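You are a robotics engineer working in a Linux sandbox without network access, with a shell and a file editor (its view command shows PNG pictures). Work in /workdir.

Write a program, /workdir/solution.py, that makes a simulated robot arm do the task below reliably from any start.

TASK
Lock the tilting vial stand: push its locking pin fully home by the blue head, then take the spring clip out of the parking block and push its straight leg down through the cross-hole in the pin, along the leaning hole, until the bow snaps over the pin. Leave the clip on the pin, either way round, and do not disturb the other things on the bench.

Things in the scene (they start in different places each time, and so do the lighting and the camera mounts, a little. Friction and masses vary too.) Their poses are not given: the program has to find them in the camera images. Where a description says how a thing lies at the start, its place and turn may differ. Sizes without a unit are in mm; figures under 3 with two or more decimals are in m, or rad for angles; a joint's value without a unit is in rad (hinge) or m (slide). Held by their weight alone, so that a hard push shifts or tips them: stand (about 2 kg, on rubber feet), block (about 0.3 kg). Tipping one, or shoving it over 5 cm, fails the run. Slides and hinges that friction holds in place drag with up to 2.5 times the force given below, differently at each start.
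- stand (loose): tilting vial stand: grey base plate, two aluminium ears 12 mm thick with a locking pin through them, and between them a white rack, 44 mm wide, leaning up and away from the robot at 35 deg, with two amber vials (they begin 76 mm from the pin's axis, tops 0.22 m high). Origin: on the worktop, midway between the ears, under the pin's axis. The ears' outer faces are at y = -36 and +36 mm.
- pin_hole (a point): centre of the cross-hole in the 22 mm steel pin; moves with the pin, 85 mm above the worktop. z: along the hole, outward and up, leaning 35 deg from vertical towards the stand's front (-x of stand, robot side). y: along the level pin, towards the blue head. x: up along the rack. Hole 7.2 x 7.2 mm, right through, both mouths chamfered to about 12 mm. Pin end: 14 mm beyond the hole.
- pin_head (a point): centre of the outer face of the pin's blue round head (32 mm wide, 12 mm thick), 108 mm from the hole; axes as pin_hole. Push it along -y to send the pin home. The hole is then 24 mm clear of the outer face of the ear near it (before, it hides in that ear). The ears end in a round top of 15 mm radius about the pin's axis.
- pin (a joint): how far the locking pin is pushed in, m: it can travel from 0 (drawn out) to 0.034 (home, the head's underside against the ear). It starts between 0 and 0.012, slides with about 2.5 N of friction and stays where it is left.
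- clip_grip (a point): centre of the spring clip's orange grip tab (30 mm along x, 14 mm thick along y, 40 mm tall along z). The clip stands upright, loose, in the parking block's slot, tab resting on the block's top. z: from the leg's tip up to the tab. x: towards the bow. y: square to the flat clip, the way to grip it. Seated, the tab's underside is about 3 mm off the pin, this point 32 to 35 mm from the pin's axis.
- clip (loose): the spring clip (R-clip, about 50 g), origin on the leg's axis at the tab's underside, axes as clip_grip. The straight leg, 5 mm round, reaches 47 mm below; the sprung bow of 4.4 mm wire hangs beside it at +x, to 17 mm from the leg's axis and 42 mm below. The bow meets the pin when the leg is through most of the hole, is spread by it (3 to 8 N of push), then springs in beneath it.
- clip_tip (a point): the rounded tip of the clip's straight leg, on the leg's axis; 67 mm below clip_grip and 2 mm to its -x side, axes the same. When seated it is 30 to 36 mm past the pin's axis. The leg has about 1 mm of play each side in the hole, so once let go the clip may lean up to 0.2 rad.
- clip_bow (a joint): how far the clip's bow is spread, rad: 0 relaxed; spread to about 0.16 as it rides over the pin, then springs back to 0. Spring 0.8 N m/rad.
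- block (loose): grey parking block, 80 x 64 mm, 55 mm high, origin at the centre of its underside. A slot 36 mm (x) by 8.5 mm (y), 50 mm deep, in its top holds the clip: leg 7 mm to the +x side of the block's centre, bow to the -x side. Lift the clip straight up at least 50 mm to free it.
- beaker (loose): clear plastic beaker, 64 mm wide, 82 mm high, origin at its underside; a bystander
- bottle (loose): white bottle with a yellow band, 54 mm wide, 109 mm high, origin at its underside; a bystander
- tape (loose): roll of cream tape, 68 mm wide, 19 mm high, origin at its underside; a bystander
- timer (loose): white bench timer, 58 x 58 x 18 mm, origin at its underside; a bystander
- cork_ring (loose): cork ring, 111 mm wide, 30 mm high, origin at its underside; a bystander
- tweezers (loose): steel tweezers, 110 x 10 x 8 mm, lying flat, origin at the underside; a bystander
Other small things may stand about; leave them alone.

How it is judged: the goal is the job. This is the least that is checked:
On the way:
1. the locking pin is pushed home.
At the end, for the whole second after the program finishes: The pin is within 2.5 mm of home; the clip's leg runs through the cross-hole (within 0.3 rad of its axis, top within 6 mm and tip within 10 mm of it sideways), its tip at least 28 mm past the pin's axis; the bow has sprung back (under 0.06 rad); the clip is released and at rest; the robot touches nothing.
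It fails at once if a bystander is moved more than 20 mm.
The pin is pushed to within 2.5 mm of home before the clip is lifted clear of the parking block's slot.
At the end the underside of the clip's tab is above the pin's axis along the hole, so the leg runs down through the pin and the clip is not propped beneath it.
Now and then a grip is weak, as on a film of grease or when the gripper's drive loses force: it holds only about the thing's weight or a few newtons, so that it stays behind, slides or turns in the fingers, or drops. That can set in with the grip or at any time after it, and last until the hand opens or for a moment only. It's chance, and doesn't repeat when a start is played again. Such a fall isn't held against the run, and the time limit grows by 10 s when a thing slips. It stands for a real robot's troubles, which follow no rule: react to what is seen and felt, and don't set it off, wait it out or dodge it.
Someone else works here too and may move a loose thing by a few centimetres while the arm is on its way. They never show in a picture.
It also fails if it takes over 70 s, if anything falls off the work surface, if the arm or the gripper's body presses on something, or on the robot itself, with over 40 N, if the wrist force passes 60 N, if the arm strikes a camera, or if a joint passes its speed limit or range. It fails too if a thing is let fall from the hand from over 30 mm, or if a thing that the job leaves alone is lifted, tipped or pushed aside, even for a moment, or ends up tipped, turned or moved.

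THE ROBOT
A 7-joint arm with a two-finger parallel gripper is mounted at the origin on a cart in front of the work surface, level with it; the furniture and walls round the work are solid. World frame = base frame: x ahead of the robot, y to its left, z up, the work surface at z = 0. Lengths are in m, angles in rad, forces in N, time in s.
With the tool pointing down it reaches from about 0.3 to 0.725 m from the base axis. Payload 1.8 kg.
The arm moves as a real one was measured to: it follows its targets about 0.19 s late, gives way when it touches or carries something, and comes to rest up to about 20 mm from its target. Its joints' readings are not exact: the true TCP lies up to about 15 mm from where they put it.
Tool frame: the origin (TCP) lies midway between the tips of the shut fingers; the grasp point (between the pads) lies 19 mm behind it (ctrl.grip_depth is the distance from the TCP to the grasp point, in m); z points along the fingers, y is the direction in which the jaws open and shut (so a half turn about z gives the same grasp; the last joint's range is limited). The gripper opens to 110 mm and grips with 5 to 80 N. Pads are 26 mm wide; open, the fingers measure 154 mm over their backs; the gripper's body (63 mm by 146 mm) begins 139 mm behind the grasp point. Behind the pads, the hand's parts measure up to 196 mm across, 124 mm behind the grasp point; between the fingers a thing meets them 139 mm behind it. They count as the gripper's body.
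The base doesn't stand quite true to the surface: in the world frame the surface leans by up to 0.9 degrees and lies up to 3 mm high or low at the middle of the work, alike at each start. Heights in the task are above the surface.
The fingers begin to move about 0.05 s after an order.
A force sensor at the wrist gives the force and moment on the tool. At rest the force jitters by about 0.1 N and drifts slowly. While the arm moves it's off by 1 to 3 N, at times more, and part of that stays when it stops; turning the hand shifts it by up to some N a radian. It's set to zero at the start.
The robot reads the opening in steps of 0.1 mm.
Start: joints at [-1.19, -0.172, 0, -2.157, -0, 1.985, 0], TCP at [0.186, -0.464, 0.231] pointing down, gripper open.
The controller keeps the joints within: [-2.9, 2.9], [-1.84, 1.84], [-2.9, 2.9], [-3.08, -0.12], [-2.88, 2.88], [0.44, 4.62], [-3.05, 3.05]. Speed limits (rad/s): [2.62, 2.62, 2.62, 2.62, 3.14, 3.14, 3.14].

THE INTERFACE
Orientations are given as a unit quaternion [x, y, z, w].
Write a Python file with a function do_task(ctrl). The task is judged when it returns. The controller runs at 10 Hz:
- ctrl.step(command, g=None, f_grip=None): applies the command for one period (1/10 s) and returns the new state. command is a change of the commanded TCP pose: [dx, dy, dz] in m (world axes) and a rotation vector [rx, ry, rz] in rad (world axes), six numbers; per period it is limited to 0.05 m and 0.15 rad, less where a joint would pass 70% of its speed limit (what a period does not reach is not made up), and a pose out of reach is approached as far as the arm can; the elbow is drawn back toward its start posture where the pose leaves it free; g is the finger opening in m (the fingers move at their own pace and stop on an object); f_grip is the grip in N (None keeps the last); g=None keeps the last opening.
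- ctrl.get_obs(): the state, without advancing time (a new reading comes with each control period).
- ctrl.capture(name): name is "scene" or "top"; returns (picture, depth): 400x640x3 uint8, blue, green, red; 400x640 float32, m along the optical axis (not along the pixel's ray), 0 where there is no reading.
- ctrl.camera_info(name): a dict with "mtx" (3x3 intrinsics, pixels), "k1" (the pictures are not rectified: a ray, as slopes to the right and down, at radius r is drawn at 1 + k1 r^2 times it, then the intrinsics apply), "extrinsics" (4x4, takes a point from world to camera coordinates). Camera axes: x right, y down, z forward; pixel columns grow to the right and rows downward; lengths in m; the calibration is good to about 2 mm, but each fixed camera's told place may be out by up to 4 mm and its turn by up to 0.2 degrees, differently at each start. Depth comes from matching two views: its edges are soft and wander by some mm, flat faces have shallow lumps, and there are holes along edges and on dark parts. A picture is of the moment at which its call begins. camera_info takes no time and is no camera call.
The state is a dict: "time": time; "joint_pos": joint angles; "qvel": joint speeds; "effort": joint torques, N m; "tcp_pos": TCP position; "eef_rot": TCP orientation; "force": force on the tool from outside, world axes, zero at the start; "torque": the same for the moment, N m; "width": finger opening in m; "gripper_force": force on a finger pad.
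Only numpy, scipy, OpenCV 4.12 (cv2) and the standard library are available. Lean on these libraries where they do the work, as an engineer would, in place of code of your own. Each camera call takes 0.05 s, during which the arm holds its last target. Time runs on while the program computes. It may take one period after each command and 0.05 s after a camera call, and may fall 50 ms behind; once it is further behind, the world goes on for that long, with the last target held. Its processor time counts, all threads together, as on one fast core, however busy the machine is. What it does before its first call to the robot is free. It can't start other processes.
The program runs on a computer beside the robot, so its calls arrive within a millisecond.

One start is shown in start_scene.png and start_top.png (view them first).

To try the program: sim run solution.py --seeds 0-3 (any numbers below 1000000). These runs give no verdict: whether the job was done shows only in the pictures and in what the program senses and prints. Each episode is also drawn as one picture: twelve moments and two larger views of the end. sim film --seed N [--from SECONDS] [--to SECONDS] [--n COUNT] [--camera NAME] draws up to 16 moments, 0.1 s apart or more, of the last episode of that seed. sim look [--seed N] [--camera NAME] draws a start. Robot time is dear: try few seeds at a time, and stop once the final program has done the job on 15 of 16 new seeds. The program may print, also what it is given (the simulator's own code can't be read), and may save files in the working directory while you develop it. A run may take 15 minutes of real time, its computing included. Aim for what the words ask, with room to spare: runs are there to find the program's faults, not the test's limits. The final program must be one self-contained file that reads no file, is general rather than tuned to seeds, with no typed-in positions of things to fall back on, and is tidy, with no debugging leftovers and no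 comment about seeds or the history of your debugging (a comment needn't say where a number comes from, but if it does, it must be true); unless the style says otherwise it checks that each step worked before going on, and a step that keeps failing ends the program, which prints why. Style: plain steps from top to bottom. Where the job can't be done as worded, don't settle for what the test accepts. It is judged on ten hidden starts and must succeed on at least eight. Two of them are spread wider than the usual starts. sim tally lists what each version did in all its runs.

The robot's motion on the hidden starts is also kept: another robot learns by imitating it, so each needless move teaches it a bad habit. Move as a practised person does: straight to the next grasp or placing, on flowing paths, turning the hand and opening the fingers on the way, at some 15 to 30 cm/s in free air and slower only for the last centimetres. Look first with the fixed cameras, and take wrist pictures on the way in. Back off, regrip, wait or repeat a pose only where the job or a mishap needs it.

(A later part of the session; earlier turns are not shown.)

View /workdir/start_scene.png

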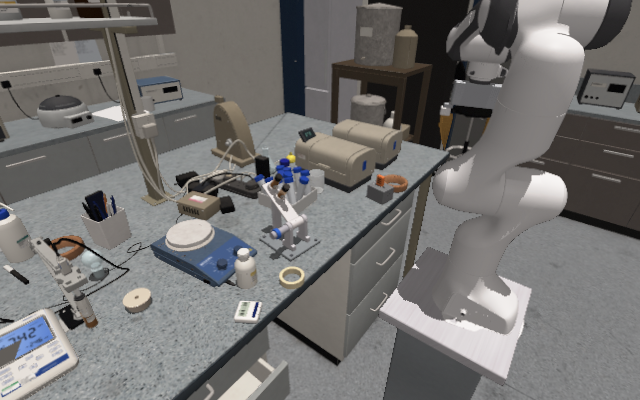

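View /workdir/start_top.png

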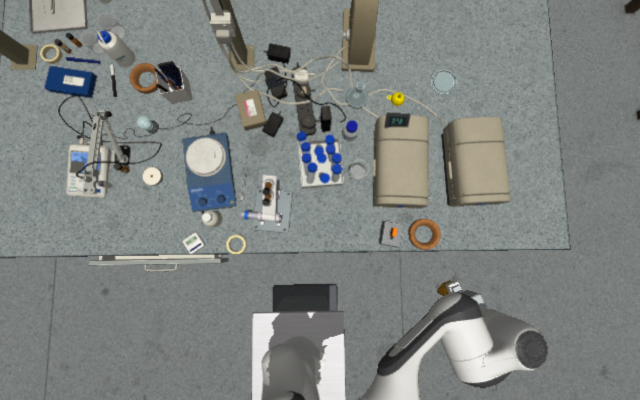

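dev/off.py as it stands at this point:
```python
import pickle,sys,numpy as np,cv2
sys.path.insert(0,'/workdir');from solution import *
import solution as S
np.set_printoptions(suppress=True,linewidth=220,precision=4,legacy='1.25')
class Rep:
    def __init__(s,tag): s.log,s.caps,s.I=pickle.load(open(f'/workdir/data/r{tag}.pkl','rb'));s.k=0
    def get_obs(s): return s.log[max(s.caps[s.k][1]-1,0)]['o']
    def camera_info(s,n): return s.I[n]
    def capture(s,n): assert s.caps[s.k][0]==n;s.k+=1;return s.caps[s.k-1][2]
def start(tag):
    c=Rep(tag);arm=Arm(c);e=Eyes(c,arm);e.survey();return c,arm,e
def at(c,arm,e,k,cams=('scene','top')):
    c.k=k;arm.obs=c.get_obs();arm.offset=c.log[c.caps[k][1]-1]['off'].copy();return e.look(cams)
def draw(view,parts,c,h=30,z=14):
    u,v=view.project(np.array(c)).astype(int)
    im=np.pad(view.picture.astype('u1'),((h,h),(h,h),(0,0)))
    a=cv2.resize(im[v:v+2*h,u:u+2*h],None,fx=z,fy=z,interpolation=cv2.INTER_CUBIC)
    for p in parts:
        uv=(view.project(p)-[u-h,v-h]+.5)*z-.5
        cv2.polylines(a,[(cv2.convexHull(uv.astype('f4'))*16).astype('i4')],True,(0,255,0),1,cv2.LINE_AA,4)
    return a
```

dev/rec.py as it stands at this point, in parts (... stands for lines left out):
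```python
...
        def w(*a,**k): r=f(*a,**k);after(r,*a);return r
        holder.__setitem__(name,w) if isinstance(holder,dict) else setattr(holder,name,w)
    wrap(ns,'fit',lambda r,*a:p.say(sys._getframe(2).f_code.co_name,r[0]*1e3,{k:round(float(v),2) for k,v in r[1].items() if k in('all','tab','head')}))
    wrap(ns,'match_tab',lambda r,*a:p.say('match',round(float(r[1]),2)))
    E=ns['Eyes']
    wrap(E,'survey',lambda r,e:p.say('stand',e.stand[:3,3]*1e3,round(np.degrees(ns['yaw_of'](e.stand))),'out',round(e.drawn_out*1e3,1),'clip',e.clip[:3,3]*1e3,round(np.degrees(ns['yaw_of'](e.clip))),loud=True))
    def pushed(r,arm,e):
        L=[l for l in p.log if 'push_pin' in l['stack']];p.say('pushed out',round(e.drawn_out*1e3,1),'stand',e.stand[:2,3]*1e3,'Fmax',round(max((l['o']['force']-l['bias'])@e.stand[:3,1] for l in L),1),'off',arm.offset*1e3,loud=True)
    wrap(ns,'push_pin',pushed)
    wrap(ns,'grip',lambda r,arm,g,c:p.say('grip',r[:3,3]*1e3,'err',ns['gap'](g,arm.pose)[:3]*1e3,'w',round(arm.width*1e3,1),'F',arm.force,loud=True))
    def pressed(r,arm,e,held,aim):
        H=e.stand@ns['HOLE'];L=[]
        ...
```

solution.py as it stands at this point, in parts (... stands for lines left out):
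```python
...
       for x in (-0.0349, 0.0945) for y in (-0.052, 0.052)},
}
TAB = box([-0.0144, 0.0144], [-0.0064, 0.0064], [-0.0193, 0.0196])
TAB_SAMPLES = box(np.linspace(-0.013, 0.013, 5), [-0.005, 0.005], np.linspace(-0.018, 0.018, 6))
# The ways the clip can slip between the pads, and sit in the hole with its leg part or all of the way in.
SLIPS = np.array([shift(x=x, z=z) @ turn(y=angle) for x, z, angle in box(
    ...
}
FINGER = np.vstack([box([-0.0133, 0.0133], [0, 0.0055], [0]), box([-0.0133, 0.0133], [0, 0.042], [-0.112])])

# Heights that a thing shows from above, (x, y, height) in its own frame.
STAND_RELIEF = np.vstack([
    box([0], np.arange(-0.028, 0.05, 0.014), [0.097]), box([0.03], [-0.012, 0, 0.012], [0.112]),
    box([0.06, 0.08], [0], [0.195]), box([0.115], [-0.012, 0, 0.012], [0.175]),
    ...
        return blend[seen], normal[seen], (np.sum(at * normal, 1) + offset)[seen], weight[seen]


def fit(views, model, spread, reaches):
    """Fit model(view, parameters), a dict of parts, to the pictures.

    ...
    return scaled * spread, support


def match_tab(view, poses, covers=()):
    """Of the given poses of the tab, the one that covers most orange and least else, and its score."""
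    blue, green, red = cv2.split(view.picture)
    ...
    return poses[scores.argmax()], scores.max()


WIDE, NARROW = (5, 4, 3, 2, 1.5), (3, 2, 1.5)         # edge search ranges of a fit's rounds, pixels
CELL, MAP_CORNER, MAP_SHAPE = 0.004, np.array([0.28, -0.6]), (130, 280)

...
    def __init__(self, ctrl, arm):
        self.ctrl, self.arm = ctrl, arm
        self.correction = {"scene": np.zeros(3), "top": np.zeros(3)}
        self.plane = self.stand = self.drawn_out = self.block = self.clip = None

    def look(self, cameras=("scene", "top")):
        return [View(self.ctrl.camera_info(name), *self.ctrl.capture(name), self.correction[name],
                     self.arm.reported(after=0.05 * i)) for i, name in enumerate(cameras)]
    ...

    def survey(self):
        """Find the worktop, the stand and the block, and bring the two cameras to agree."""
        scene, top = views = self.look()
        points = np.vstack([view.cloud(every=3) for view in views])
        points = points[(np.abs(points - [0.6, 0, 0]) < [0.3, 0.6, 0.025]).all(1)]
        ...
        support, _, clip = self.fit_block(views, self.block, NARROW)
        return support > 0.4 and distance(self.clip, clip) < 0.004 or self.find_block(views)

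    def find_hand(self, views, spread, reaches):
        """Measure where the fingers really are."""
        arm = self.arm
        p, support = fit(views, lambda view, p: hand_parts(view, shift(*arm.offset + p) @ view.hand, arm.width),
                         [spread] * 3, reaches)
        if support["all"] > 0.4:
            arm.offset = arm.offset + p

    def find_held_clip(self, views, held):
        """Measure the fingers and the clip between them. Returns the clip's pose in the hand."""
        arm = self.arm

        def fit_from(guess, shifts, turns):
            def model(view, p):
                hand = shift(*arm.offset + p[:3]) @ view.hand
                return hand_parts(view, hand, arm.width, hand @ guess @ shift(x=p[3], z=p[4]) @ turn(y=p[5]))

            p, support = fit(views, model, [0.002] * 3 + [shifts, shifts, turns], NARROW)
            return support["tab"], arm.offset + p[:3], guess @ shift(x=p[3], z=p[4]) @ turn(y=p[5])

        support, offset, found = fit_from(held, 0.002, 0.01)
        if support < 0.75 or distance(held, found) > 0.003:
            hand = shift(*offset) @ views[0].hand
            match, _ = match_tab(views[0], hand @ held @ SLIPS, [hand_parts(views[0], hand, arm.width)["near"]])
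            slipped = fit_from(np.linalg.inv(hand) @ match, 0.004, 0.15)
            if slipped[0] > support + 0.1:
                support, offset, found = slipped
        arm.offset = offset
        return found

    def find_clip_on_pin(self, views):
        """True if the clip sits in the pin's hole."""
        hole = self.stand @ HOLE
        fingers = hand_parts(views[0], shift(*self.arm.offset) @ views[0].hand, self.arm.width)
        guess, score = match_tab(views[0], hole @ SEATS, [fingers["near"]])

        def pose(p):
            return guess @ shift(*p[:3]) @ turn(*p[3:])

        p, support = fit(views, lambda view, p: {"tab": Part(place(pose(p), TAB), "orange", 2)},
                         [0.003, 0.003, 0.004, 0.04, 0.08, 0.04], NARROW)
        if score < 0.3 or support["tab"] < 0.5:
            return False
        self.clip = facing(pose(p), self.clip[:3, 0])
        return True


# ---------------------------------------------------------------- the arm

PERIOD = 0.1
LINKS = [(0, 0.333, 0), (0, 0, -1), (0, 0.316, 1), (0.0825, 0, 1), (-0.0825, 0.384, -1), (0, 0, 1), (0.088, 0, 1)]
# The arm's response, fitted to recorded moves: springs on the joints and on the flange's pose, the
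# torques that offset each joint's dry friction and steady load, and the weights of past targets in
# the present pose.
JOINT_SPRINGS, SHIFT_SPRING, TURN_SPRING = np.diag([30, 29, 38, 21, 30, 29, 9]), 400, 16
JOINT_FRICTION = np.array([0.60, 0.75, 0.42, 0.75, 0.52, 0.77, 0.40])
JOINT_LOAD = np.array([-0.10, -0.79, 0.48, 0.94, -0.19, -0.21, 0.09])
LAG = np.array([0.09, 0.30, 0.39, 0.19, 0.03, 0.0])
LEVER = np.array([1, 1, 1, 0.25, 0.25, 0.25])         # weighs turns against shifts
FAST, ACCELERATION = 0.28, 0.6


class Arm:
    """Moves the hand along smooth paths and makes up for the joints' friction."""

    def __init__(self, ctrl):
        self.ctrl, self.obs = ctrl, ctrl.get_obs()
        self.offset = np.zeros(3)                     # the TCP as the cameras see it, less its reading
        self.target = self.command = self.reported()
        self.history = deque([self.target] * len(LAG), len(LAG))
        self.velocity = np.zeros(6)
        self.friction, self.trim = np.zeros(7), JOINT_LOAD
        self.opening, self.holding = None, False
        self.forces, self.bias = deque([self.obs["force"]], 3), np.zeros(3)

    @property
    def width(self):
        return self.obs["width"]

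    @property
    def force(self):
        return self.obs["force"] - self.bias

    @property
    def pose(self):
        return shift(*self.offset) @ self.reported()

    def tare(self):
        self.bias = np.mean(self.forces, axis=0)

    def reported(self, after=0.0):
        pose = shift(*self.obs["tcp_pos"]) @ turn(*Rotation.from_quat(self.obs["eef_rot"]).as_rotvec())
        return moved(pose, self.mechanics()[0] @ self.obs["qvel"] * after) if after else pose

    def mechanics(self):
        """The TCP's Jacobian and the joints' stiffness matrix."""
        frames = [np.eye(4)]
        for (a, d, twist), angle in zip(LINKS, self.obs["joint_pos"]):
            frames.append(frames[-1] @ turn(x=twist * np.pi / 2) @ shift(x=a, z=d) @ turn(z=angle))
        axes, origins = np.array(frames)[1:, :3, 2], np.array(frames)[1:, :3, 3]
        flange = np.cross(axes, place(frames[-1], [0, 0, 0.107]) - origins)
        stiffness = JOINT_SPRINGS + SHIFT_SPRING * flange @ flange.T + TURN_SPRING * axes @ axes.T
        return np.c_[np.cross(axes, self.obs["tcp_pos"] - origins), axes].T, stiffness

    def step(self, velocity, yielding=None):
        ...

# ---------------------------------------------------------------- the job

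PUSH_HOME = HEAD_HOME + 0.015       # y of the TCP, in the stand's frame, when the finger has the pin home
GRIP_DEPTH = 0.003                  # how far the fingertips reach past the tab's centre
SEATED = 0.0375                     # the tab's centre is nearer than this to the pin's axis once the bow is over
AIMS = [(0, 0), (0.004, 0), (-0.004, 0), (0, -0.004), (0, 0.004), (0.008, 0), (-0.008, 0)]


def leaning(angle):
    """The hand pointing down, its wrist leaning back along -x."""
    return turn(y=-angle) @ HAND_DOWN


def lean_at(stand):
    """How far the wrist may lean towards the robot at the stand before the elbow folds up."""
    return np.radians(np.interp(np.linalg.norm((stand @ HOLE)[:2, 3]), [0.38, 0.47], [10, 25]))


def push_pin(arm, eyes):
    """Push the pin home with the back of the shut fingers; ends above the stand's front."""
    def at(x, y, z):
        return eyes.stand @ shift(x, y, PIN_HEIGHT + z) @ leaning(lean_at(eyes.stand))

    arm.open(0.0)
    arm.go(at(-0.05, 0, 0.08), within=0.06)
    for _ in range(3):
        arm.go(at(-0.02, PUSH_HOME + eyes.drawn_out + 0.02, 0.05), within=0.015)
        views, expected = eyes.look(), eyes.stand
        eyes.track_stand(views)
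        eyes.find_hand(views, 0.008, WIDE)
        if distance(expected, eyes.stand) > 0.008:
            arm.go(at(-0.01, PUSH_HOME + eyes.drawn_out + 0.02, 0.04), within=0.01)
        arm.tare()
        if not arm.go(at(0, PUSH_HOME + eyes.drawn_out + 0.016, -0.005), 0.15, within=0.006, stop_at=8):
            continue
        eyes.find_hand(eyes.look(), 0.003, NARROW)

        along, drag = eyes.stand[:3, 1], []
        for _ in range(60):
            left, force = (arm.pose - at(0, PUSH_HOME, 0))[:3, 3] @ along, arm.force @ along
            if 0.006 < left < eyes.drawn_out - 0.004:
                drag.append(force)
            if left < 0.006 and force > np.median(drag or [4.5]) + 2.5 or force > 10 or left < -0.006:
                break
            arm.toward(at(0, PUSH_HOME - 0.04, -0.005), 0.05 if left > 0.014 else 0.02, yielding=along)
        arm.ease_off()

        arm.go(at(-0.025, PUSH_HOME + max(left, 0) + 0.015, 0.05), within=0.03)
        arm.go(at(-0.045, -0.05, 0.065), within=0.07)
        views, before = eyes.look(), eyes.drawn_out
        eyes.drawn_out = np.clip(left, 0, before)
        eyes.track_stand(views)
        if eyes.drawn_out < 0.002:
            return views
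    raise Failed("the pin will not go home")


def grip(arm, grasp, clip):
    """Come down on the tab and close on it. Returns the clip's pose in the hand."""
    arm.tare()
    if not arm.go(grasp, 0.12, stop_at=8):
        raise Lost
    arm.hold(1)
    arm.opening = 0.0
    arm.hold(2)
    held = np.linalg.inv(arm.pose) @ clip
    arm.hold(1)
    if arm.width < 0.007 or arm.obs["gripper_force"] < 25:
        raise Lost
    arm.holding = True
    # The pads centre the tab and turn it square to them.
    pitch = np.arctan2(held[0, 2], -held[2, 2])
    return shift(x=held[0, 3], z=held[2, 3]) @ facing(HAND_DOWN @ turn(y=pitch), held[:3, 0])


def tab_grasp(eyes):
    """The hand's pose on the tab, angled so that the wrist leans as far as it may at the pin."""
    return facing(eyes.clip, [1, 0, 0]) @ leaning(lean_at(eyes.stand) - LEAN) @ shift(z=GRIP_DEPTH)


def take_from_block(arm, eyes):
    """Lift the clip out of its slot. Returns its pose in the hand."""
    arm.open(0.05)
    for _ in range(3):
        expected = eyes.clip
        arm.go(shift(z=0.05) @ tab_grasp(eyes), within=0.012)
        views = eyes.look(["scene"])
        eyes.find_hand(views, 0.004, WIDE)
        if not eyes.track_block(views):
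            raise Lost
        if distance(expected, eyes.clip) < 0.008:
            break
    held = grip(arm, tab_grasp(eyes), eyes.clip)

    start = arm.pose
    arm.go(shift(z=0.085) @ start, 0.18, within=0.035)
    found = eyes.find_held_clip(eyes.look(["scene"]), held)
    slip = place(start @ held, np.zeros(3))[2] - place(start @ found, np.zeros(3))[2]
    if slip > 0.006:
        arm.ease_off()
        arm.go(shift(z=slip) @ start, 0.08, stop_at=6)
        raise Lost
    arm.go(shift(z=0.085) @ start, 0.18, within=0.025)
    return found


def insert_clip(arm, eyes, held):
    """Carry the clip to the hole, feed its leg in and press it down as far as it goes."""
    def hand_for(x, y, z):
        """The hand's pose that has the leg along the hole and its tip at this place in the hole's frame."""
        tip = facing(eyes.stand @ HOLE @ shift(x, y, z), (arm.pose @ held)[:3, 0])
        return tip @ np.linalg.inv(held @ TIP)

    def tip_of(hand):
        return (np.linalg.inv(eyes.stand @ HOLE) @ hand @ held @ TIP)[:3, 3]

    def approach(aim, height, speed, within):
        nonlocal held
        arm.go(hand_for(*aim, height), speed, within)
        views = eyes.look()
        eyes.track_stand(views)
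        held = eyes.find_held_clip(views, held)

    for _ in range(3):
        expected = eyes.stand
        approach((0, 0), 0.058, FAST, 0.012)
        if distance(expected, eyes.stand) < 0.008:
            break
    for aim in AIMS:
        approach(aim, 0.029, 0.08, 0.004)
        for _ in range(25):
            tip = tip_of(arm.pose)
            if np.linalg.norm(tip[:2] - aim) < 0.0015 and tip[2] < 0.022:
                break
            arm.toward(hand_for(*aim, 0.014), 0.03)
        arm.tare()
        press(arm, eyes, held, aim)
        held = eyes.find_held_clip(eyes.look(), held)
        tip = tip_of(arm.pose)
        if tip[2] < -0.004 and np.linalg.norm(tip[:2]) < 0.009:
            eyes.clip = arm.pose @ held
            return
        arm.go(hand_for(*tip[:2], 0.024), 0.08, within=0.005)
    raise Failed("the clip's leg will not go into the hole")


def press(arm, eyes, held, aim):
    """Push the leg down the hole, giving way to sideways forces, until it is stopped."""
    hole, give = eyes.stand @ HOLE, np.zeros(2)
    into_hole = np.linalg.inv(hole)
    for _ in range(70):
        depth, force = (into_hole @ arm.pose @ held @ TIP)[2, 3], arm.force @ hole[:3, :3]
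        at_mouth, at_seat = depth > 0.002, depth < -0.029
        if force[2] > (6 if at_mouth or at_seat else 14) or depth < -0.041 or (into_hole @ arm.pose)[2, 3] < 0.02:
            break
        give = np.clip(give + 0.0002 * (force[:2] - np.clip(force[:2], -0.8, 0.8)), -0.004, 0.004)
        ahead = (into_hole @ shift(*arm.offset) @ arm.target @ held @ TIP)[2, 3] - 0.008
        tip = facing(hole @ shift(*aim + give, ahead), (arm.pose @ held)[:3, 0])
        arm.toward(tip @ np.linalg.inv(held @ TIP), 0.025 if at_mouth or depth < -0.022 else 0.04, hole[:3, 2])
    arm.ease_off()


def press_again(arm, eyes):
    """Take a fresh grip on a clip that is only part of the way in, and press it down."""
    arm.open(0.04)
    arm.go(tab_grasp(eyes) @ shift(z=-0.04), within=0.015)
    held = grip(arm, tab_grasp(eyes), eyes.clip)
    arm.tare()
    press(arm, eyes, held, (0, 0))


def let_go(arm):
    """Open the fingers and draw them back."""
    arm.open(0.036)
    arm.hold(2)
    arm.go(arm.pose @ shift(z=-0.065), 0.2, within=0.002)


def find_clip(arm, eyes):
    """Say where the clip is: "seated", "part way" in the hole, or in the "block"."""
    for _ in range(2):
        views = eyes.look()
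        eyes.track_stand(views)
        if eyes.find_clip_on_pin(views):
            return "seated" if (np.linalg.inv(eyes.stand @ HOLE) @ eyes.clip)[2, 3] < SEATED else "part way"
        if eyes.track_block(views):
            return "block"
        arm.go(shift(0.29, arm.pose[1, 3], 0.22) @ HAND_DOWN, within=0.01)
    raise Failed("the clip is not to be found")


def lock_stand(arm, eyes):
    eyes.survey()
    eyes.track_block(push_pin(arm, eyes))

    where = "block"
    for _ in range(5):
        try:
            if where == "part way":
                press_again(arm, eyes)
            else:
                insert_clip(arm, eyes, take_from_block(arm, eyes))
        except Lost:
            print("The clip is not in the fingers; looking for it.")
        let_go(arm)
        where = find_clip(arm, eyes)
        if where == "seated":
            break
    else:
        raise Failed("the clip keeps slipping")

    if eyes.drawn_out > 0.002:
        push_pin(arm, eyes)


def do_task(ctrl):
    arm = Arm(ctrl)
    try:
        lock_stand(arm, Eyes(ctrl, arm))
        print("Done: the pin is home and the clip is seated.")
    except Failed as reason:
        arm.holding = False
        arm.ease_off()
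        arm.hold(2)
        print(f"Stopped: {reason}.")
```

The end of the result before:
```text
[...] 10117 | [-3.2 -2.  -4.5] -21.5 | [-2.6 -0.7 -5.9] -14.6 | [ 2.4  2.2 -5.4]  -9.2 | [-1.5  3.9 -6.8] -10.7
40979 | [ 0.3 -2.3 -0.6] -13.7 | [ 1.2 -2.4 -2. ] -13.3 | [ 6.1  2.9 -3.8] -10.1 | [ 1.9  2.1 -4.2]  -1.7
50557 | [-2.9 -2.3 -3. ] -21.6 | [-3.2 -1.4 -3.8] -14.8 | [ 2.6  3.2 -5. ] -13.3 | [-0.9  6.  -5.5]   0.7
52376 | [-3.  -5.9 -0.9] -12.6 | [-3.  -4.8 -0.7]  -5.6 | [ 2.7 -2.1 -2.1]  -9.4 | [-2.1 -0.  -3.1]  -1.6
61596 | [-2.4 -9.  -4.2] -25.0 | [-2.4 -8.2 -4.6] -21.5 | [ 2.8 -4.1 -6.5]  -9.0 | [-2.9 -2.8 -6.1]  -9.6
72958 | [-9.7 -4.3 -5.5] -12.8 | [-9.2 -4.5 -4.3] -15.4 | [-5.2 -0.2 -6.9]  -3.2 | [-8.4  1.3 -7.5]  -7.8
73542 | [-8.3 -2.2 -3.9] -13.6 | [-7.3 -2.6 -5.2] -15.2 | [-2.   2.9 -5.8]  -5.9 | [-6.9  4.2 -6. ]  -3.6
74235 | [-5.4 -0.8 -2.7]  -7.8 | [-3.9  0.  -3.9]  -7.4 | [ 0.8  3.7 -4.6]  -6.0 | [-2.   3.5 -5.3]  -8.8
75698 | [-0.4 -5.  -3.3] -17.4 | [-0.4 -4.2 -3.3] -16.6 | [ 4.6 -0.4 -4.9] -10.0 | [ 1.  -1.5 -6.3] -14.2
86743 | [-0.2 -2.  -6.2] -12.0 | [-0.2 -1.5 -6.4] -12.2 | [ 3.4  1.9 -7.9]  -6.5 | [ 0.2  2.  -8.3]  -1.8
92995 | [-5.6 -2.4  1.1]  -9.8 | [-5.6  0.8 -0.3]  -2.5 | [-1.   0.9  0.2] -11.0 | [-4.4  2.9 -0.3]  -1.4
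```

```bash
cd /workdir; cat > dev/o8.py <<'E'
from off import *
import glob
np.set_printoptions(precision=1)
D=np.array([5.5,20,42,13.3,13.3,13.3,45.])/1e3
def fing(D): return np.vstack([box([-D[3],D[3]],[0,D[0]],[0]),box([-D[4],D[4]],[0,D[1]],[-D[6]]),box([-D[5],D[5]],[0,D[2]],[-.112])])
D[1]=.023
data=[]
for f in sorted(glob.glob('data/r*.txt')):
    c,arm,e=start(f[6:11]);ks=[k for k,cp in enumerate(c.caps) if cp[0]=='scene' and cp[1]]
    for n in(1,3,8):
        V=at(c,arm,e,ks[n],('scene',) if n==3 else('scene','top'));data.append((n,V,c.log[min(c.caps[ks[n]][1],len(c.log)-1)]['off'],arm.width))
for it in range(4):
    R=[];Sup=[];T=[]
    for n,V,off,w in data:
        def m(v,p): S.FINGER=fing(D+p[3:]);return hand_parts(v,shift(*off+p[:3])@v.hand,w)
        p,s=fit(V,m,[.003]*3+[.004,.004,.004,.002,.002,.002,.01],NARROW);R.append(p);Sup.append(s['all'])
        if len(T)<12 and n!=3 and it==3: T+=[draw(v,[q.corners for q in m(v,np.r_[p[:3],np.zeros(7)]).values()],place(v.hand,[0,0,-.05]),26,9) for v in V]
    R=np.array(R);D=D+np.mean(R[:,3:],0)*1.5;print(D*1e3,np.mean(Sup),[R[i::3,:3].mean(0)*1e3 for i in range(3)])
cv2.imwrite('pics/v.png',np.vstack([np.hstack(T[i:i+4]) for i in range(0,12,4)]))
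E
OMP_NUM_THREADS=1 python3 dev/o8.py
```

View /workdir/pics/v.png

```text
[ 2.5 23.3 42.  12.6 12.9 12.6 45.2] 0.8181411651829948 [array([-0.1,  0.8,  0.1]), array([ 0.1,  0.1, -0.1]), array([-0.3,  1.2,  1.3])]
[ 2.1 23.7 42.3 12.7 12.6 12.2 44.8] 0.8339780498701435 [array([-0.3,  1.5, -0.5]), array([-0.1,  0.3, -0.5]), array([-0.2,  1.1,  0.9])]
[ 2.  23.9 42.6 12.8 12.5 11.9 44.8] 0.834823599960726 [array([-0.2,  1.4, -0.5]), array([-0.1,  0.3, -0.5]), array([-0.2,  1.2,  0.9])]
[ 1.9 24.1 42.9 12.8 12.4 11.8 44.9] 0.8349982951763393 [array([-0.2,  1.4, -0.5]), array([-0.1,  0.3, -0.5]), array([-0.2,  1.2,  0.9])]
```

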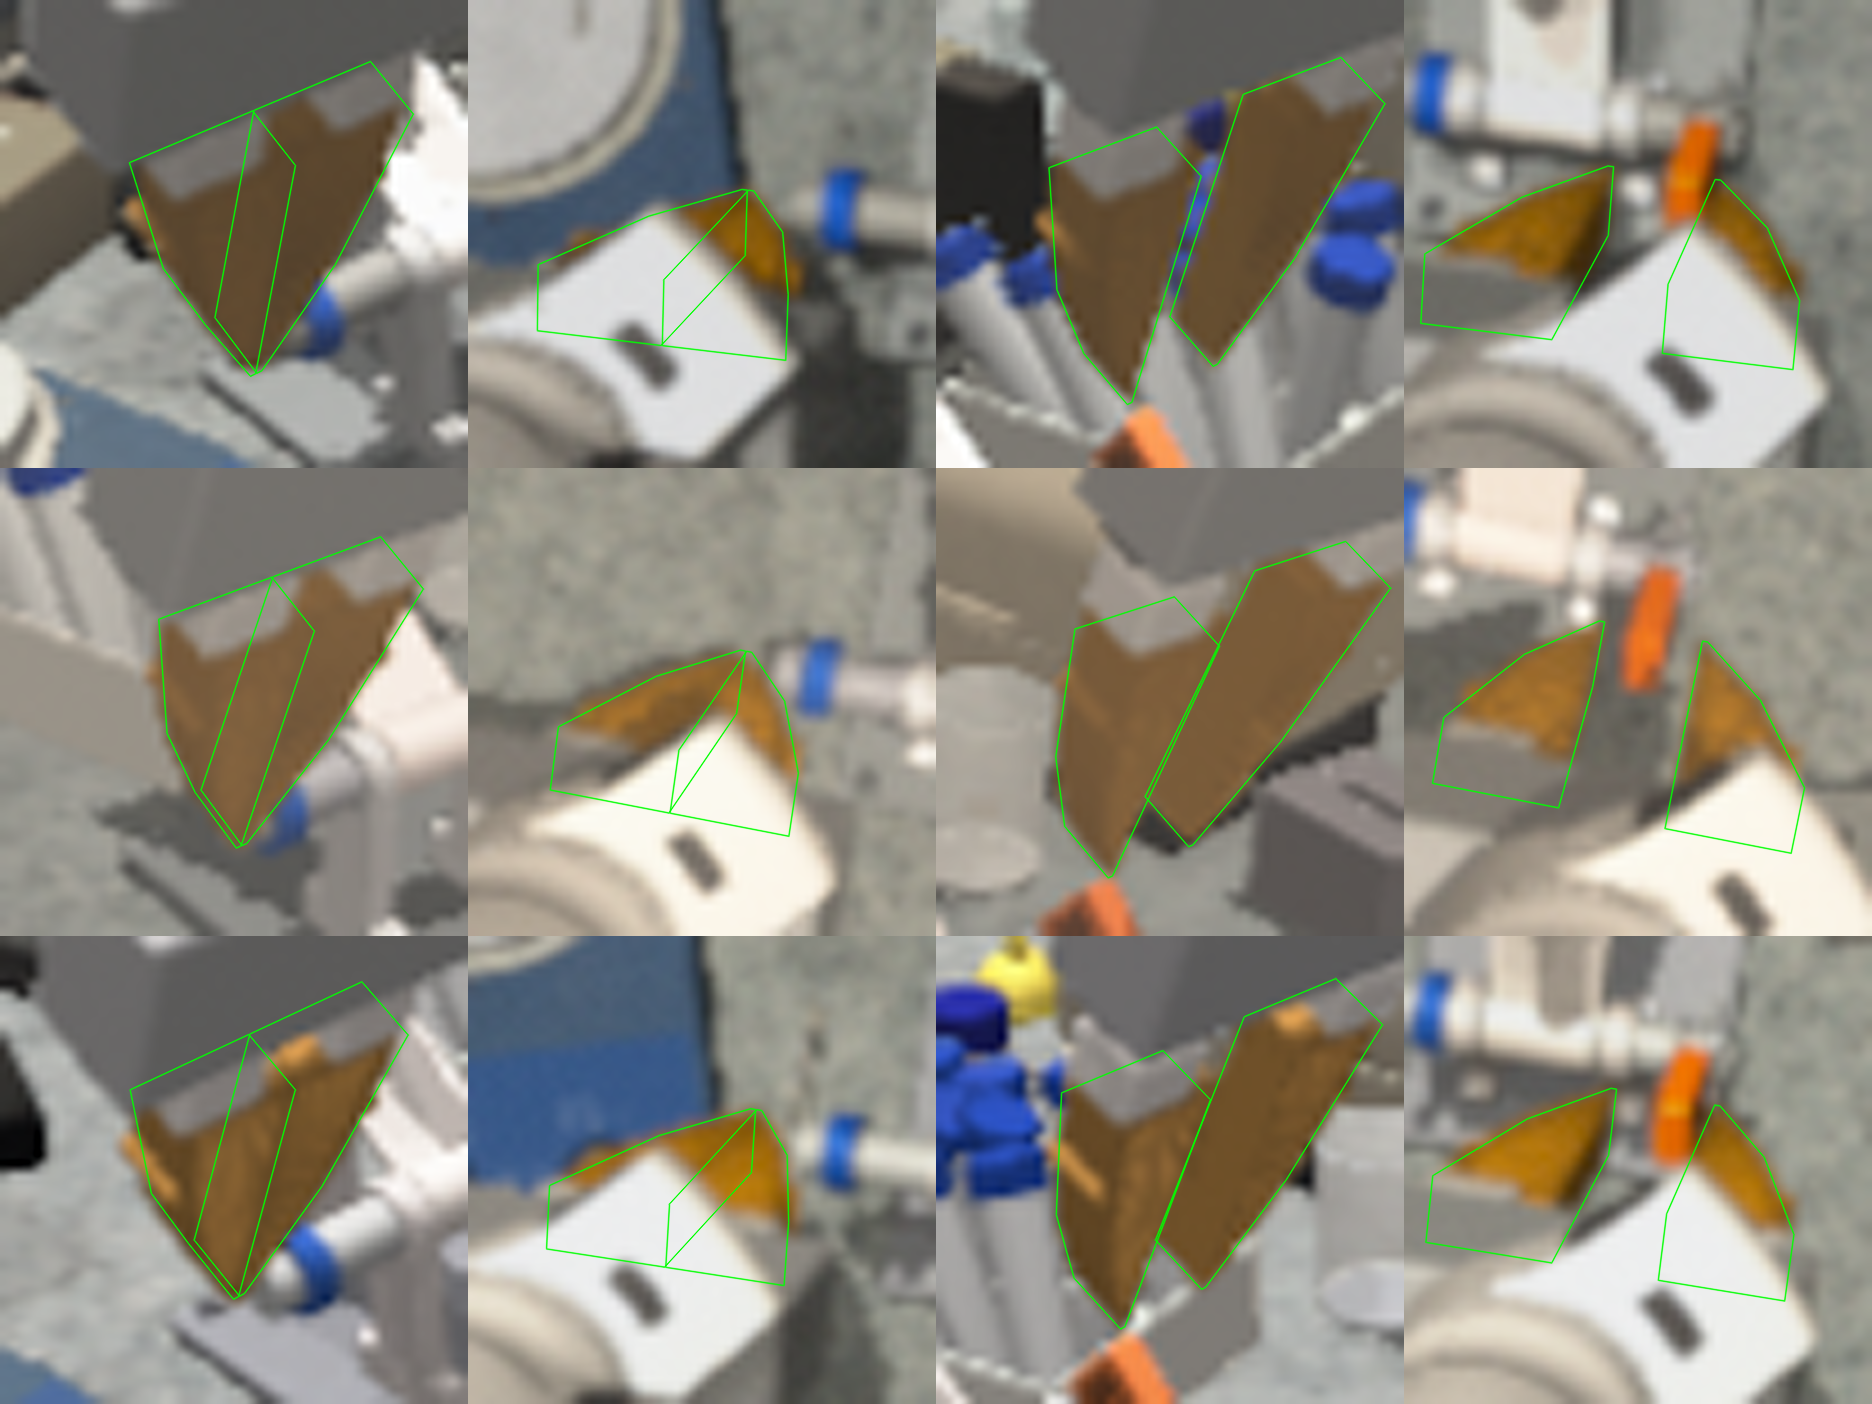

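```bash
cd /workdir; python3 - <<'E'
s=open('solution.py').read()
def rep(a,b):
    global s
    assert s.count(a)==1,a
    s=s.replace(a,b)
def between(a,b,new):
    global s
    i=s.index(a);j=s.index(b,i);s=s[:i]+new+s[j:]
between('FINGER = ','\n# Heights that','''FINGER = np.vstack([box([-0.0126, 0.0126], [0, thickness], [z])
                    for z, thickness in ((0, 0.002), (-0.045, 0.024), (-0.112, 0.043))])
''')
between('TAB_SAMPLES =','BLOCK = {','''WIRE = np.vstack([box([-0.002], [0], np.arange(-0.064, -0.026, 0.003)),     # points along the leg and the bow
                  box([0.013], [0], np.arange(-0.058, -0.026, 0.003))])
# The ways the clip can slip between the pads (x, z, turn), and sit in the hole with its leg part or all of the way in.
SLIPS = box(np.arange(-0.009, 0.01, 0.003), np.arange(-0.039, 0.022, 0.003), np.arange(-0.6, 0.61, 0.15))
SEATS = np.array([turn(y=angle) @ shift(z=z) for z in np.arange(0.03, 0.072, 0.003) for angle in (-0.2, -0.1, 0, 0.1)])
''')
between('def match_tab','WIDE, NARROW','''def match_tab(view, poses, cover):
    """For each pose of the tab, the orange pixels less the others in its outline, where the cover leaves it free."""
    outlines = view.project(np.einsum("nij,kj->nki", poses[:, :3, :3], TAB) + poses[:, None, :3, 3])
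    blue, green, red = cv2.split(view.picture)
    votes = np.where(red - blue > 0.25 * red, np.clip((red - 1.9 * green + 0.9 * blue) / (0.1 * red + 3) - 0.6, -1, 1), -1)
    cv2.fillConvexPoly(votes, cv2.convexHull((16 * view.project(cover.corners)).astype(np.int32)), 0, shift=4)
    low, high = outlines.min((0, 1)), outlines.max((0, 1))
    fine = cv2.warpAffine(votes, np.c_[3 * np.eye(2), -3 * low], (3 * (high - low) + 2).astype(int))
    scores = []
    for outline in (48 * (outlines - low)).astype(np.int32):
        scores.append(np.vdot(cv2.fillConvexPoly(np.zeros_like(fine), cv2.convexHull(outline), 1, shift=4), fine) / 9)
    return np.array(scores)


''')
rep('''                         [spread] * 3, reaches)''','''                         spread, reaches)''')
between('    def find_held_clip','# ---------------------------------------------------------------- the arm','''    def find_held_clip(self, views, held):
        """Measure the fingers and the clip between them. Returns the clip's pose in the hand, and if it slipped."""
        arm = self.arm

        def slid(pose, x, z, angle):
            return moved(pose, np.array([x, 0, z, 0, angle, 0]))

        def fit_from(guess, shifts, turns):
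            def model(view, p):
                hand = shift(*arm.offset + p[:3]) @ view.hand
                return hand_parts(view, hand, arm.width, hand @ slid(guess, *p[3:]))

            p, _ = fit(views, model, [0.002] * 3 + [shifts, shifts, turns], NARROW)
            return arm.offset + p[:3], slid(guess, *p[3:])

        offset, found = fit_from(held, 0.003, 0.01)
        hand = shift(*offset) @ views[0].hand
        trials = np.repeat(held[None], len(SLIPS), 0)
        trials[:, :3, :3] = Rotation.from_euler("y", SLIPS[:, 2]).as_matrix() @ held[:3, :3]
        trials[:, [0, 2], 3] += SLIPS[:, :2]
        scores = match_tab(views[0], hand @ trials, hand_parts(views[0], hand, arm.width)["near"])
        unmoved = (np.abs(SLIPS) < [0.004, 0.004, 0.01]).all(1)
        slipped = scores.max() > scores[unmoved].max() + 5
        if slipped:
            offset, found = fit_from(trials[scores.argmax()], 0.004, 0.15)
        arm.offset = offset
        return found, slipped

    def find_clip_on_pin(self, views):
        """True if the clip sits in the pin's hole."""
        seats = self.stand @ HOLE @ SEATS
        fingers = hand_parts(views[0], shift(*self.arm.offset) @ views[0].hand, self.arm.width)
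        scores = match_tab(views[0], seats, fingers["near"])
        if scores.max() < 40:
            return False

        def pose(p):
            return seats[scores.argmax()] @ shift(*p[:3]) @ turn(*p[3:])

        p, _ = fit(views, lambda view, p: {"tab": Part(place(pose(p), TAB), "orange", 2)},
                   [0.003, 0.003, 0.004, 0.04, 0.08, 0.04], NARROW)
        self.clip = facing(pose(p), self.clip[:3, 0])
        return True

    def find_lying_clip(self, views):
        """True if the clip lies flat somewhere."""
        top = views[1]
        blue, green, red = cv2.split(top.picture)
        orange = np.uint8((red - blue > 0.58 * red) & (red - green > 0.2 * red) & (red > 90))
        found = [(0.6, None)]
        for outline in cv2.findContours(orange, cv2.RETR_EXTERNAL, cv2.CHAIN_APPROX_NONE)[0]:
            centre, sides, angle = cv2.minAreaRect(outline)
            if not 5 < min(sides) <= max(sides) < 15:
                continue
            points = top.cloud()
            x, y, z = np.median(points[np.linalg.norm(top.project(points) - centre, axis=1) < 3], axis=0)
            ground = self.on_worktop(x, y, 0)
            if z - ground[2, 3] > 0.08:
                continue
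            for yaw in np.radians(-angle) + np.array([0, np.pi / 2]):
                guess = shift(z=max(z - ground[2, 3] - 0.007, 0.007)) @ ground @ turn(z=yaw) @ turn(x=np.pi / 2)
                p, support = fit(views, lambda view, p: {"tab": Part(place(moved(guess, p), TAB), "orange", 2)},
                                 [0.005, 0.005, 0.005, 0.05, 0.05, 0.15], NARROW)
                found.append((support["tab"], moved(guess, p)))
        tab = max(found, key=lambda f: f[0])[1]
        if tab is None:
            return False

        # The tab looks the same four ways round; the wire shows as thin new lines in the pictures.
        ways = [tab @ turn(y=a) @ turn(z=b) for a in (0, np.pi) for b in (0, np.pi)]
        scores = np.zeros(len(ways))
        for view, before in zip(views, self.first_views):
            change = (view.picture - before.picture).mean(2)
            lines = cv2.GaussianBlur(np.abs(change - cv2.medianBlur(change, 5)), (0, 0), 0.7)
            pixels = view.project(np.array([place(way, WIRE) for way in ways])).astype(np.float32)
            scores += np.minimum(cv2.remap(lines, pixels, None, cv2.INTER_LINEAR), 15).mean(1)
        self.clip = ways[scores.argmax()]
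        self.heights = cv2.dilate(self.height_map(views, 0.24), np.ones((3, 3)))
        return True

    def heights_at(self, points):
        cells = np.round((points[:, :2] - MAP_CORNER) / CELL).astype(int)
        return self.heights[tuple(np.clip(cells, 0, np.array(MAP_SHAPE) - 1).T)]

    def has_room(self, hand, width):
        """True if the hand, so placed and opened, is clear of the things on the bench."""
        fingers = np.vstack([box([-0.013, 0.013], np.linspace(-1, 1, 13) * (width / 2 + 0.005 + 0.38 * z), [-z])
                             for z in np.arange(0.035, 0.15, 0.01)])
        body = box(np.linspace(-0.032, 0.032, 5), np.linspace(-0.075, 0.075, 11), [-0.158, -0.185, -0.21])
        wrist = box(np.linspace(-0.07, 0.07, 9), np.linspace(-0.07, 0.07, 9), [-0.26, -0.3])
        points = place(hand, np.vstack([fingers, body, wrist]))
        return np.all(points[:, 2] - points[:, :2] @ self.plane[:2] - self.plane[2] > self.heights_at(points) + 0.005)


''')
rep("self.block = self.clip = None\n","self.block = self.clip = None\n        self.first_views = self.heights = None\n")
rep("scene, top = views = self.look()","scene, top = views = self.first_views = self.look()")
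s=s[:s.index('PUSH_HOME = ')]+'''PUSH_HOME = HEAD_HOME + 0.015       # y of the TCP, in the stand's frame, when the finger has the pin home
SEATED = 0.0375                     # the tab's centre is nearer than this to the pin's axis once the bow is over
AIMS = [(0, 0), (0.004, 0), (-0.004, 0), (0, -0.004), (0, 0.004), (0.008, 0), (-0.008, 0)]


def leaning(angle):
    """The hand pointing down, its wrist leaning back along -x."""
    return turn(y=-angle) @ HAND_DOWN


def lean_at(stand):
    """How far the wrist may lean towards the robot at the stand before the elbow folds up."""
    return np.radians(np.interp(np.linalg.norm((stand @ HOLE)[:2, 3]), [0.35, 0.48], [3, 25]))


def push_pin(arm, eyes):
    """Push the pin home with the back of the shut fingers. Ends on the way to the block."""
    def at(x, y, z):
        return eyes.stand @ shift(x, y, PIN_HEIGHT + z) @ leaning(lean_at(eyes.stand))

    arm.open(0.0)
    arm.go(at(-0.05, 0, 0.08), within=0.06)
    for _ in range(3):
        arm.go(at(-0.02, PUSH_HOME + eyes.drawn_out + 0.02, 0.05), within=0.015)
        views, expected = eyes.look(), eyes.stand
        eyes.track_stand(views)
        eyes.find_hand(views, [0.008] * 3, WIDE)
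        if distance(expected, eyes.stand) > 0.008:
            arm.go(at(-0.01, PUSH_HOME + eyes.drawn_out + 0.02, 0.04), within=0.01)
        arm.tare()
        if not arm.go(at(0, PUSH_HOME + eyes.drawn_out + 0.016, -0.005), 0.15, within=0.006, stop_at=8):
            continue
        eyes.find_hand(eyes.look(), [0.003] * 3, NARROW)

        # The stand slides at little more than the pin's drag, so stop as soon as the finger is held up.
        along, drag, left = eyes.stand[:3, 1], [], np.inf
        for _ in range(60):
            before, left, force = left, (arm.pose - at(0, PUSH_HOME, 0))[:3, 3] @ along, arm.force @ along
            if 0.006 < left < eyes.drawn_out - 0.004:
                drag.append(force)
            margin = 0.8 if before - left < 0.0007 else 2.5
            if left < 0.006 and force > np.median(drag or [6]) + margin or force > 10 or left < -0.008:
                break
            arm.toward(at(0, PUSH_HOME - 0.04, -0.005), 0.05 if left > 0.018 else 0.02, yielding=along)
        arm.ease_off()

        arm.go(at(-0.025, PUSH_HOME + max(left, 0) + 0.015, 0.05), within=0.03)
        arm.go(at(-0.045, -0.05, 0.065), within=0.07)
        views = eyes.look()
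        eyes.drawn_out = np.clip(left, 0, PIN_TRAVEL)
        eyes.track_stand(views)
        if eyes.drawn_out < 0.002:
            return views
    raise Failed("the pin will not go home")


def close_on(arm, clip):
    """Close the fingers on the tab. Returns the clip's pose in the hand."""
    arm.opening = 0.0
    arm.hold(2)
    held = np.linalg.inv(arm.pose) @ clip
    arm.hold(1)
    if arm.width < 0.007 or arm.obs["gripper_force"] < 25:
        raise Lost
    arm.holding = True
    # The pads centre the tab and turn it square to them.
    across = held[:3, np.argmax(np.abs(held[1, :2]))]
    return moved(held, np.r_[0, -held[1, 3], 0, np.cross(across, [0, np.sign(across[1]), 0])])


def tab_grasp(eyes):
    """The hand's pose on the tab: angled for the lean it may have at the pin, with the tab's edges in view."""
    return facing(eyes.clip, [1, 0, 0]) @ shift(x=0.002) @ leaning(lean_at(eyes.stand) - LEAN) @ shift(z=0.002)


def grip_tab(arm, eyes):
    arm.tare()
    if not arm.go(tab_grasp(eyes), 0.12, stop_at=8):
        raise Lost
    arm.hold(1)
    return close_on(arm, eyes.clip)


def take_from_block(arm, eyes):
    """Lift the clip out of its slot. Returns its pose in the hand."""
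    arm.open(0.05)
    for _ in range(3):
        expected = eyes.clip
        arm.go(shift(z=0.05) @ tab_grasp(eyes), within=0.012)
        views = eyes.look(["scene"])
        eyes.find_hand(views, [0.003, 0.008, 0.003], WIDE)      # the readings' error changes most as the base swings
        if not eyes.track_block(views):
            raise Lost
        if distance(expected, eyes.clip) < 0.008:
            break
    held = grip_tab(arm, eyes)

    start = arm.pose
    arm.go(shift(z=0.085) @ start, 0.18, within=0.035)
    found, slipped = eyes.find_held_clip(eyes.look(["scene"]), held)
    if slipped:     # the leg is still in the slot: set the clip back down for a fresh grip
        arm.ease_off()
        arm.go(shift(z=(start @ held - start @ found)[2, 3]) @ start, 0.08, stop_at=6)
        raise Lost
    arm.go(shift(z=0.085) @ start, 0.18, within=0.025)
    return found


def touch_down(arm, pose):
    """Lower the hand from above this pose until the fingertips touch, and take the weight off them."""
    arm.go(shift(z=0.012) @ pose, 0.1, within=0.003)
    arm.tare()
    if arm.go(shift(z=-0.025) @ pose, 0.025, stop_at=3.5) or arm.pose[2, 3] > pose[2, 3] + 0.009:
        raise Lost
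    arm.go(shift(z=0.001) @ arm.pose)


def take_from_bench(arm, eyes):
    """Pick up the fallen clip by the tab's narrow sides. Returns its pose in the hand.

    It is first laid on a free patch with its leg to the right, where the hand can take it at a slant
    that later lets it reach the hole from beside the pin's end.
    """
    width, slant = 0.048, np.radians(40)
    lying = eyes.clip
    upright = facing(shift(*lying[:3, 3] - [0, 0, 0.007]) @ turn(z=yaw_of(lying @ turn(y=-np.pi / 2))),
                     [1, 1, 0]) @ HAND_DOWN
    if not eyes.has_room(upright, width):
        raise Failed("the clip has fallen where the hand has no room")
    laid = turn(z=np.pi / 2 * np.sign(upright[:3, 0] @ lying[:3, 2])) @ HAND_DOWN
    slanted = shift(y=-0.004, z=0.0126 * np.sin(slant)) @ turn(x=-slant) @ laid
    patch = box(np.arange(-0.04, 0.041, 0.008), np.arange(-0.08, 0.041, 0.008), [0])
    spots = sorted((eyes.on_worktop(x, y, 0) for x, y, _ in box(np.arange(0.4, 0.62, 0.015), np.arange(-0.4, 0.1, 0.015), [0])),
                   key=lambda spot: distance(spot, lying))
    for spot in spots:
        points = place(spot, patch)
        heights = eyes.heights_at(points)[np.linalg.norm(points - place(lying, [0, 0, -0.015]), axis=1) > 0.045]
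        if np.all(np.abs(heights) < 0.015) and all(eyes.has_room(spot @ hand, width + 0.02) for hand in (laid, slanted)):
            break
    else:
        raise Failed("there is no free patch on which to take the clip afresh")

    arm.open(width)
    arm.go(shift(z=0.15) @ upright, within=0.03)
    arm.go(shift(z=0.04) @ upright, 0.2, within=0.008)
    eyes.find_hand(eyes.look(["scene"]), [0.004] * 3, WIDE)
    touch_down(arm, upright)
    held = close_on(arm, lying)
    for waypoint in (shift(z=0.12) @ upright, shift(z=0.12) @ spot @ turn(z=(yaw_of(upright) + yaw_of(laid)) / 2) @ HAND_DOWN,
                     shift(z=0.09) @ spot @ laid):
        arm.go(waypoint, within=0.02)
    touch_down(arm, spot @ laid)

    lying = arm.pose @ held
    spot = shift(*lying[:2, 3], arm.pose[2, 3] - 0.001)
    arm.open(width)
    touch_down(arm, spot @ slanted)
    held = close_on(arm, lying)
    arm.go(shift(z=0.15) @ arm.pose, within=0.04)
    arm.go(shift(z=0.2) @ spot @ turn(x=slant / 2) @ laid, within=0.04)
    return held


def tip_in_hole(eyes, hand, held):
    return (np.linalg.inv(eyes.stand @ HOLE) @ hand @ held @ TIP)[:3, 3]


def hand_for_tip(arm, eyes, held, x, y, z):
    """The hand's pose that has the leg along the hole and its tip at this place in the hole's frame."""
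    hole = eyes.stand @ HOLE @ shift(x, y, z)
    hands = (hole @ way @ np.linalg.inv(held @ TIP) for way in (np.eye(4), HALF_TURN))
    return min(hands, key=lambda hand: np.linalg.norm(gap(arm.target, hand)[3:]))


def insert_clip(arm, eyes, held):
    """Carry the clip to the hole, feed its leg in and press it down as far as it goes."""
    def approach(aim, height, speed, within):
        """Go to this height above the hole and look; once more if the look finds things out of place."""
        nonlocal held
        for _ in range(3):
            goal = hand_for_tip(arm, eyes, held, *aim, height)
            arm.go(goal, speed, within)
            views = eyes.look()
            eyes.track_stand(views)
            held, _ = eyes.find_held_clip(views, held)
            if np.linalg.norm(gap(goal, hand_for_tip(arm, eyes, held, *aim, height)) * LEVER) < 0.012:
                break

    approach((0, 0), 0.058, FAST, 0.012)
    for aim in AIMS:
        approach(aim, 0.029, 0.08, 0.004)
        for _ in range(25):
            tip = tip_in_hole(eyes, arm.pose, held)
            if np.linalg.norm(tip[:2] - aim) < 0.0015 and tip[2] < 0.022:
                break
            arm.toward(hand_for_tip(arm, eyes, held, *aim, 0.014), 0.03)
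        press(arm, eyes, held, aim)
        held, _ = eyes.find_held_clip(eyes.look(), held)
        tip = tip_in_hole(eyes, arm.pose, held)
        if tip[2] < -0.004 and np.linalg.norm(tip[:2]) < 0.009:
            eyes.clip = arm.pose @ held
            return
        arm.go(shift(*(0.024 - tip[2]) * (eyes.stand @ HOLE)[:3, 2]) @ arm.pose, 0.08, within=0.005)
    raise Failed("the clip's leg will not go into the hole")


def press(arm, eyes, held, aim):
    """Push the leg down the hole, giving way to sideways forces, until it is stopped."""
    hole, give = eyes.stand @ HOLE, np.zeros(2)
    arm.tare()
    for _ in range(70):
        depth, force = tip_in_hole(eyes, arm.pose, held)[2], arm.force @ hole[:3, :3]
        at_mouth, at_seat = depth > 0.002, depth < -0.029
        fingers_at_pin = (np.linalg.inv(hole) @ arm.pose)[2, 3] < 0.02
        if force[2] > (6 if at_mouth or at_seat else 14) or depth < -0.041 or fingers_at_pin:
            break
        give = np.clip(give + 0.0002 * (force[:2] - np.clip(force[:2], -0.8, 0.8)), -0.004, 0.004)
        ahead = tip_in_hole(eyes, shift(*arm.offset) @ arm.target, held)[2] - 0.008
        arm.toward(hand_for_tip(arm, eyes, held, *aim + give, ahead),
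                   0.025 if at_mouth or depth < -0.022 else 0.04, yielding=hole[:3, 2])
    arm.ease_off()


def press_again(arm, eyes):
    """Take a fresh grip on a clip that is only part of the way in, and press it down."""
    arm.open(0.04)
    arm.go(tab_grasp(eyes) @ shift(z=-0.04), within=0.015)
    press(arm, eyes, grip_tab(arm, eyes), (0, 0))


def let_go(arm):
    """Open the fingers and draw them back."""
    arm.open(max(arm.width, 0.012) + 0.024)
    arm.hold(2)
    arm.go(arm.pose @ shift(z=-0.065), 0.2, within=0.002)


def find_clip(arm, eyes):
    """Say where the clip is: "seated", "part way" into the hole, in the "block" or on the "bench"."""
    for arm_aside in (False, True):
        if arm_aside:
            arm.go(shift(0.29, min(arm.pose[1, 3], 0) - 0.1, 0.22) @ HAND_DOWN, within=0.01)
        views = eyes.look()
        eyes.track_stand(views)
        if eyes.find_clip_on_pin(views):
            return "seated" if (np.linalg.inv(eyes.stand @ HOLE) @ eyes.clip)[2, 3] < SEATED else "part way"
        if eyes.track_block(views):
            return "block"
    if eyes.find_lying_clip(views):
        return "bench"
    raise Failed("the clip has fallen out of sight")


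def lock_stand(arm, eyes):
    eyes.survey()
    views = push_pin(arm, eyes)
    eyes.track_block(views)

    where = "block"
    for _ in range(5):
        try:
            if where == "block":
                insert_clip(arm, eyes, take_from_block(arm, eyes))
            elif where == "bench":
                insert_clip(arm, eyes, take_from_bench(arm, eyes))
            else:
                press_again(arm, eyes)
        except Lost:
            print("The clip is not firmly in the fingers; looking for it.")
        let_go(arm)
        where = find_clip(arm, eyes)
        if where == "seated":
            break
    else:
        raise Failed("the clip keeps slipping")

    if eyes.drawn_out > 0.002:
        push_pin(arm, eyes)


'''+s[s.index('def do_task'):]
open('solution.py','w').write(s)
s=open('dev/rec.py').read()
rep("round(float(r[1]),2)))","round(float(r.max()),1),ns['SLIPS'][r.argmax()]*1e3,round(float(r[(np.abs(ns['SLIPS'])<[.004,.004,.01]).all(1)].max()),1) if len(r)>99 else ''))")
rep("wrap(ns,'grip',lambda r,arm,g,c:p.say('grip',r[:3,3]*1e3,'err',ns['gap'](g,arm.pose)[:3]*1e3,","wrap(E,'find_held_clip',lambda r,*a:r[1] and p.say('SLIPPED',r[0][:3,3]*1e3,round(np.degrees(np.arctan2(r[0][0,2],-r[0][2,2])),1),loud=True))\n    wrap(ns,'close_on',lambda r,arm,c:p.say('grip',r[:3,3]*1e3,'err',(inv(arm.pose)@c)[1,3].round(4)*1e3,")
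rep("'j4',","'clip',e.clip[:3,3]*1e3,e.clip[:3,2],'j4',")
open('dev/rec.py','w').write(s)
E
cat > dev/fault.txt <<'E'
def hook(p,arm,a):
    if 'insert_clip' in p.stack:
        n=p.st['n']=p.st.get('n',0)+1
        k=5+int(abs(p.c.camera_info('top')['extrinsics'][0,3])*1e7)%10
        if k<=n<k+3: return (a[0],0.03,a[2])
    return a
E
sim run dev/rec.py --seeds 2-4 | grep -v drawn
```

```text
seed 2: ran (15.28 s, 0.48 s of it while the program computed)
  peaks (forces smoothed over 0.04 s; joint_speed as a share of its limit): {'wrist_N': 10.25, 'joint_speed': 0.44}; upsets: ['stand was moved 19 mm at 2.7 s']
  printed:
    0.0 stand [480.2  55.5   0.7] -11 out 27.7 clip [ 474.6 -169.8   74.9] 166
    7.1 pushed out 0.9 stand [497.   46.7] Fmax 6.1 off [-2.   0.9 -4.3]
    9.6 grip [-1.9  0.  -3.7] err -0.9 w 11.8 F [-0.2  0.4 -0.6]
    The clip is not firmly in the fingers; looking for it.
    Stopped: the clip has fallen out of sight.
    tag 86743
seed 3: ran (15.95 s, 0.55 s of it while the program computed)
  peaks (forces smoothed over 0.04 s; joint_speed as a share of its limit): {'wrist_N': 8.02, 'joint_speed': 0.37}; upsets: ['stand was moved 25 mm at 2.4 s']
  printed:
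    0.0 stand [528.1 106.    1.9] 2 out 30.2 clip [ 457.4 -196.2   78.5] 173
    7.0 pushed out 1.1 stand [515.2 127. ] Fmax 7.4 off [-4.6 -3.6 -4.4]
    9.8 grip [-2.   0.  -2.7] err -1.2 w 11.8 F [-0.6  0.9  0.5]
    The clip is not firmly in the fingers; looking for it.
    Stopped: the clip has fallen out of sight.
    tag 61596
seed 4: ran (14.76 s, 0.36 s of it while the program computed)
  peaks (forces smoothed over 0.04 s; joint_speed as a share of its limit): {'wrist_N': 7.3, 'joint_speed': 0.39}
  printed:
    0.0 stand [437.5  44.8   2.8] -11 out 29.8 clip [ 529.  -183.2   76.9] -143
    6.4 pushed out 0.8 stand [437.5  44.7] Fmax 6.2 off [-9.   1.7 -5.1]
    9.2 grip [-2.1  0.  -3.1] err -0.7 w 11.8 F [-0.7  0.5 -0.3]
    The clip is not firmly in the fingers; looking for it.
    Stopped: the clip has fallen out of sight.
    tag 73542
3 run
```

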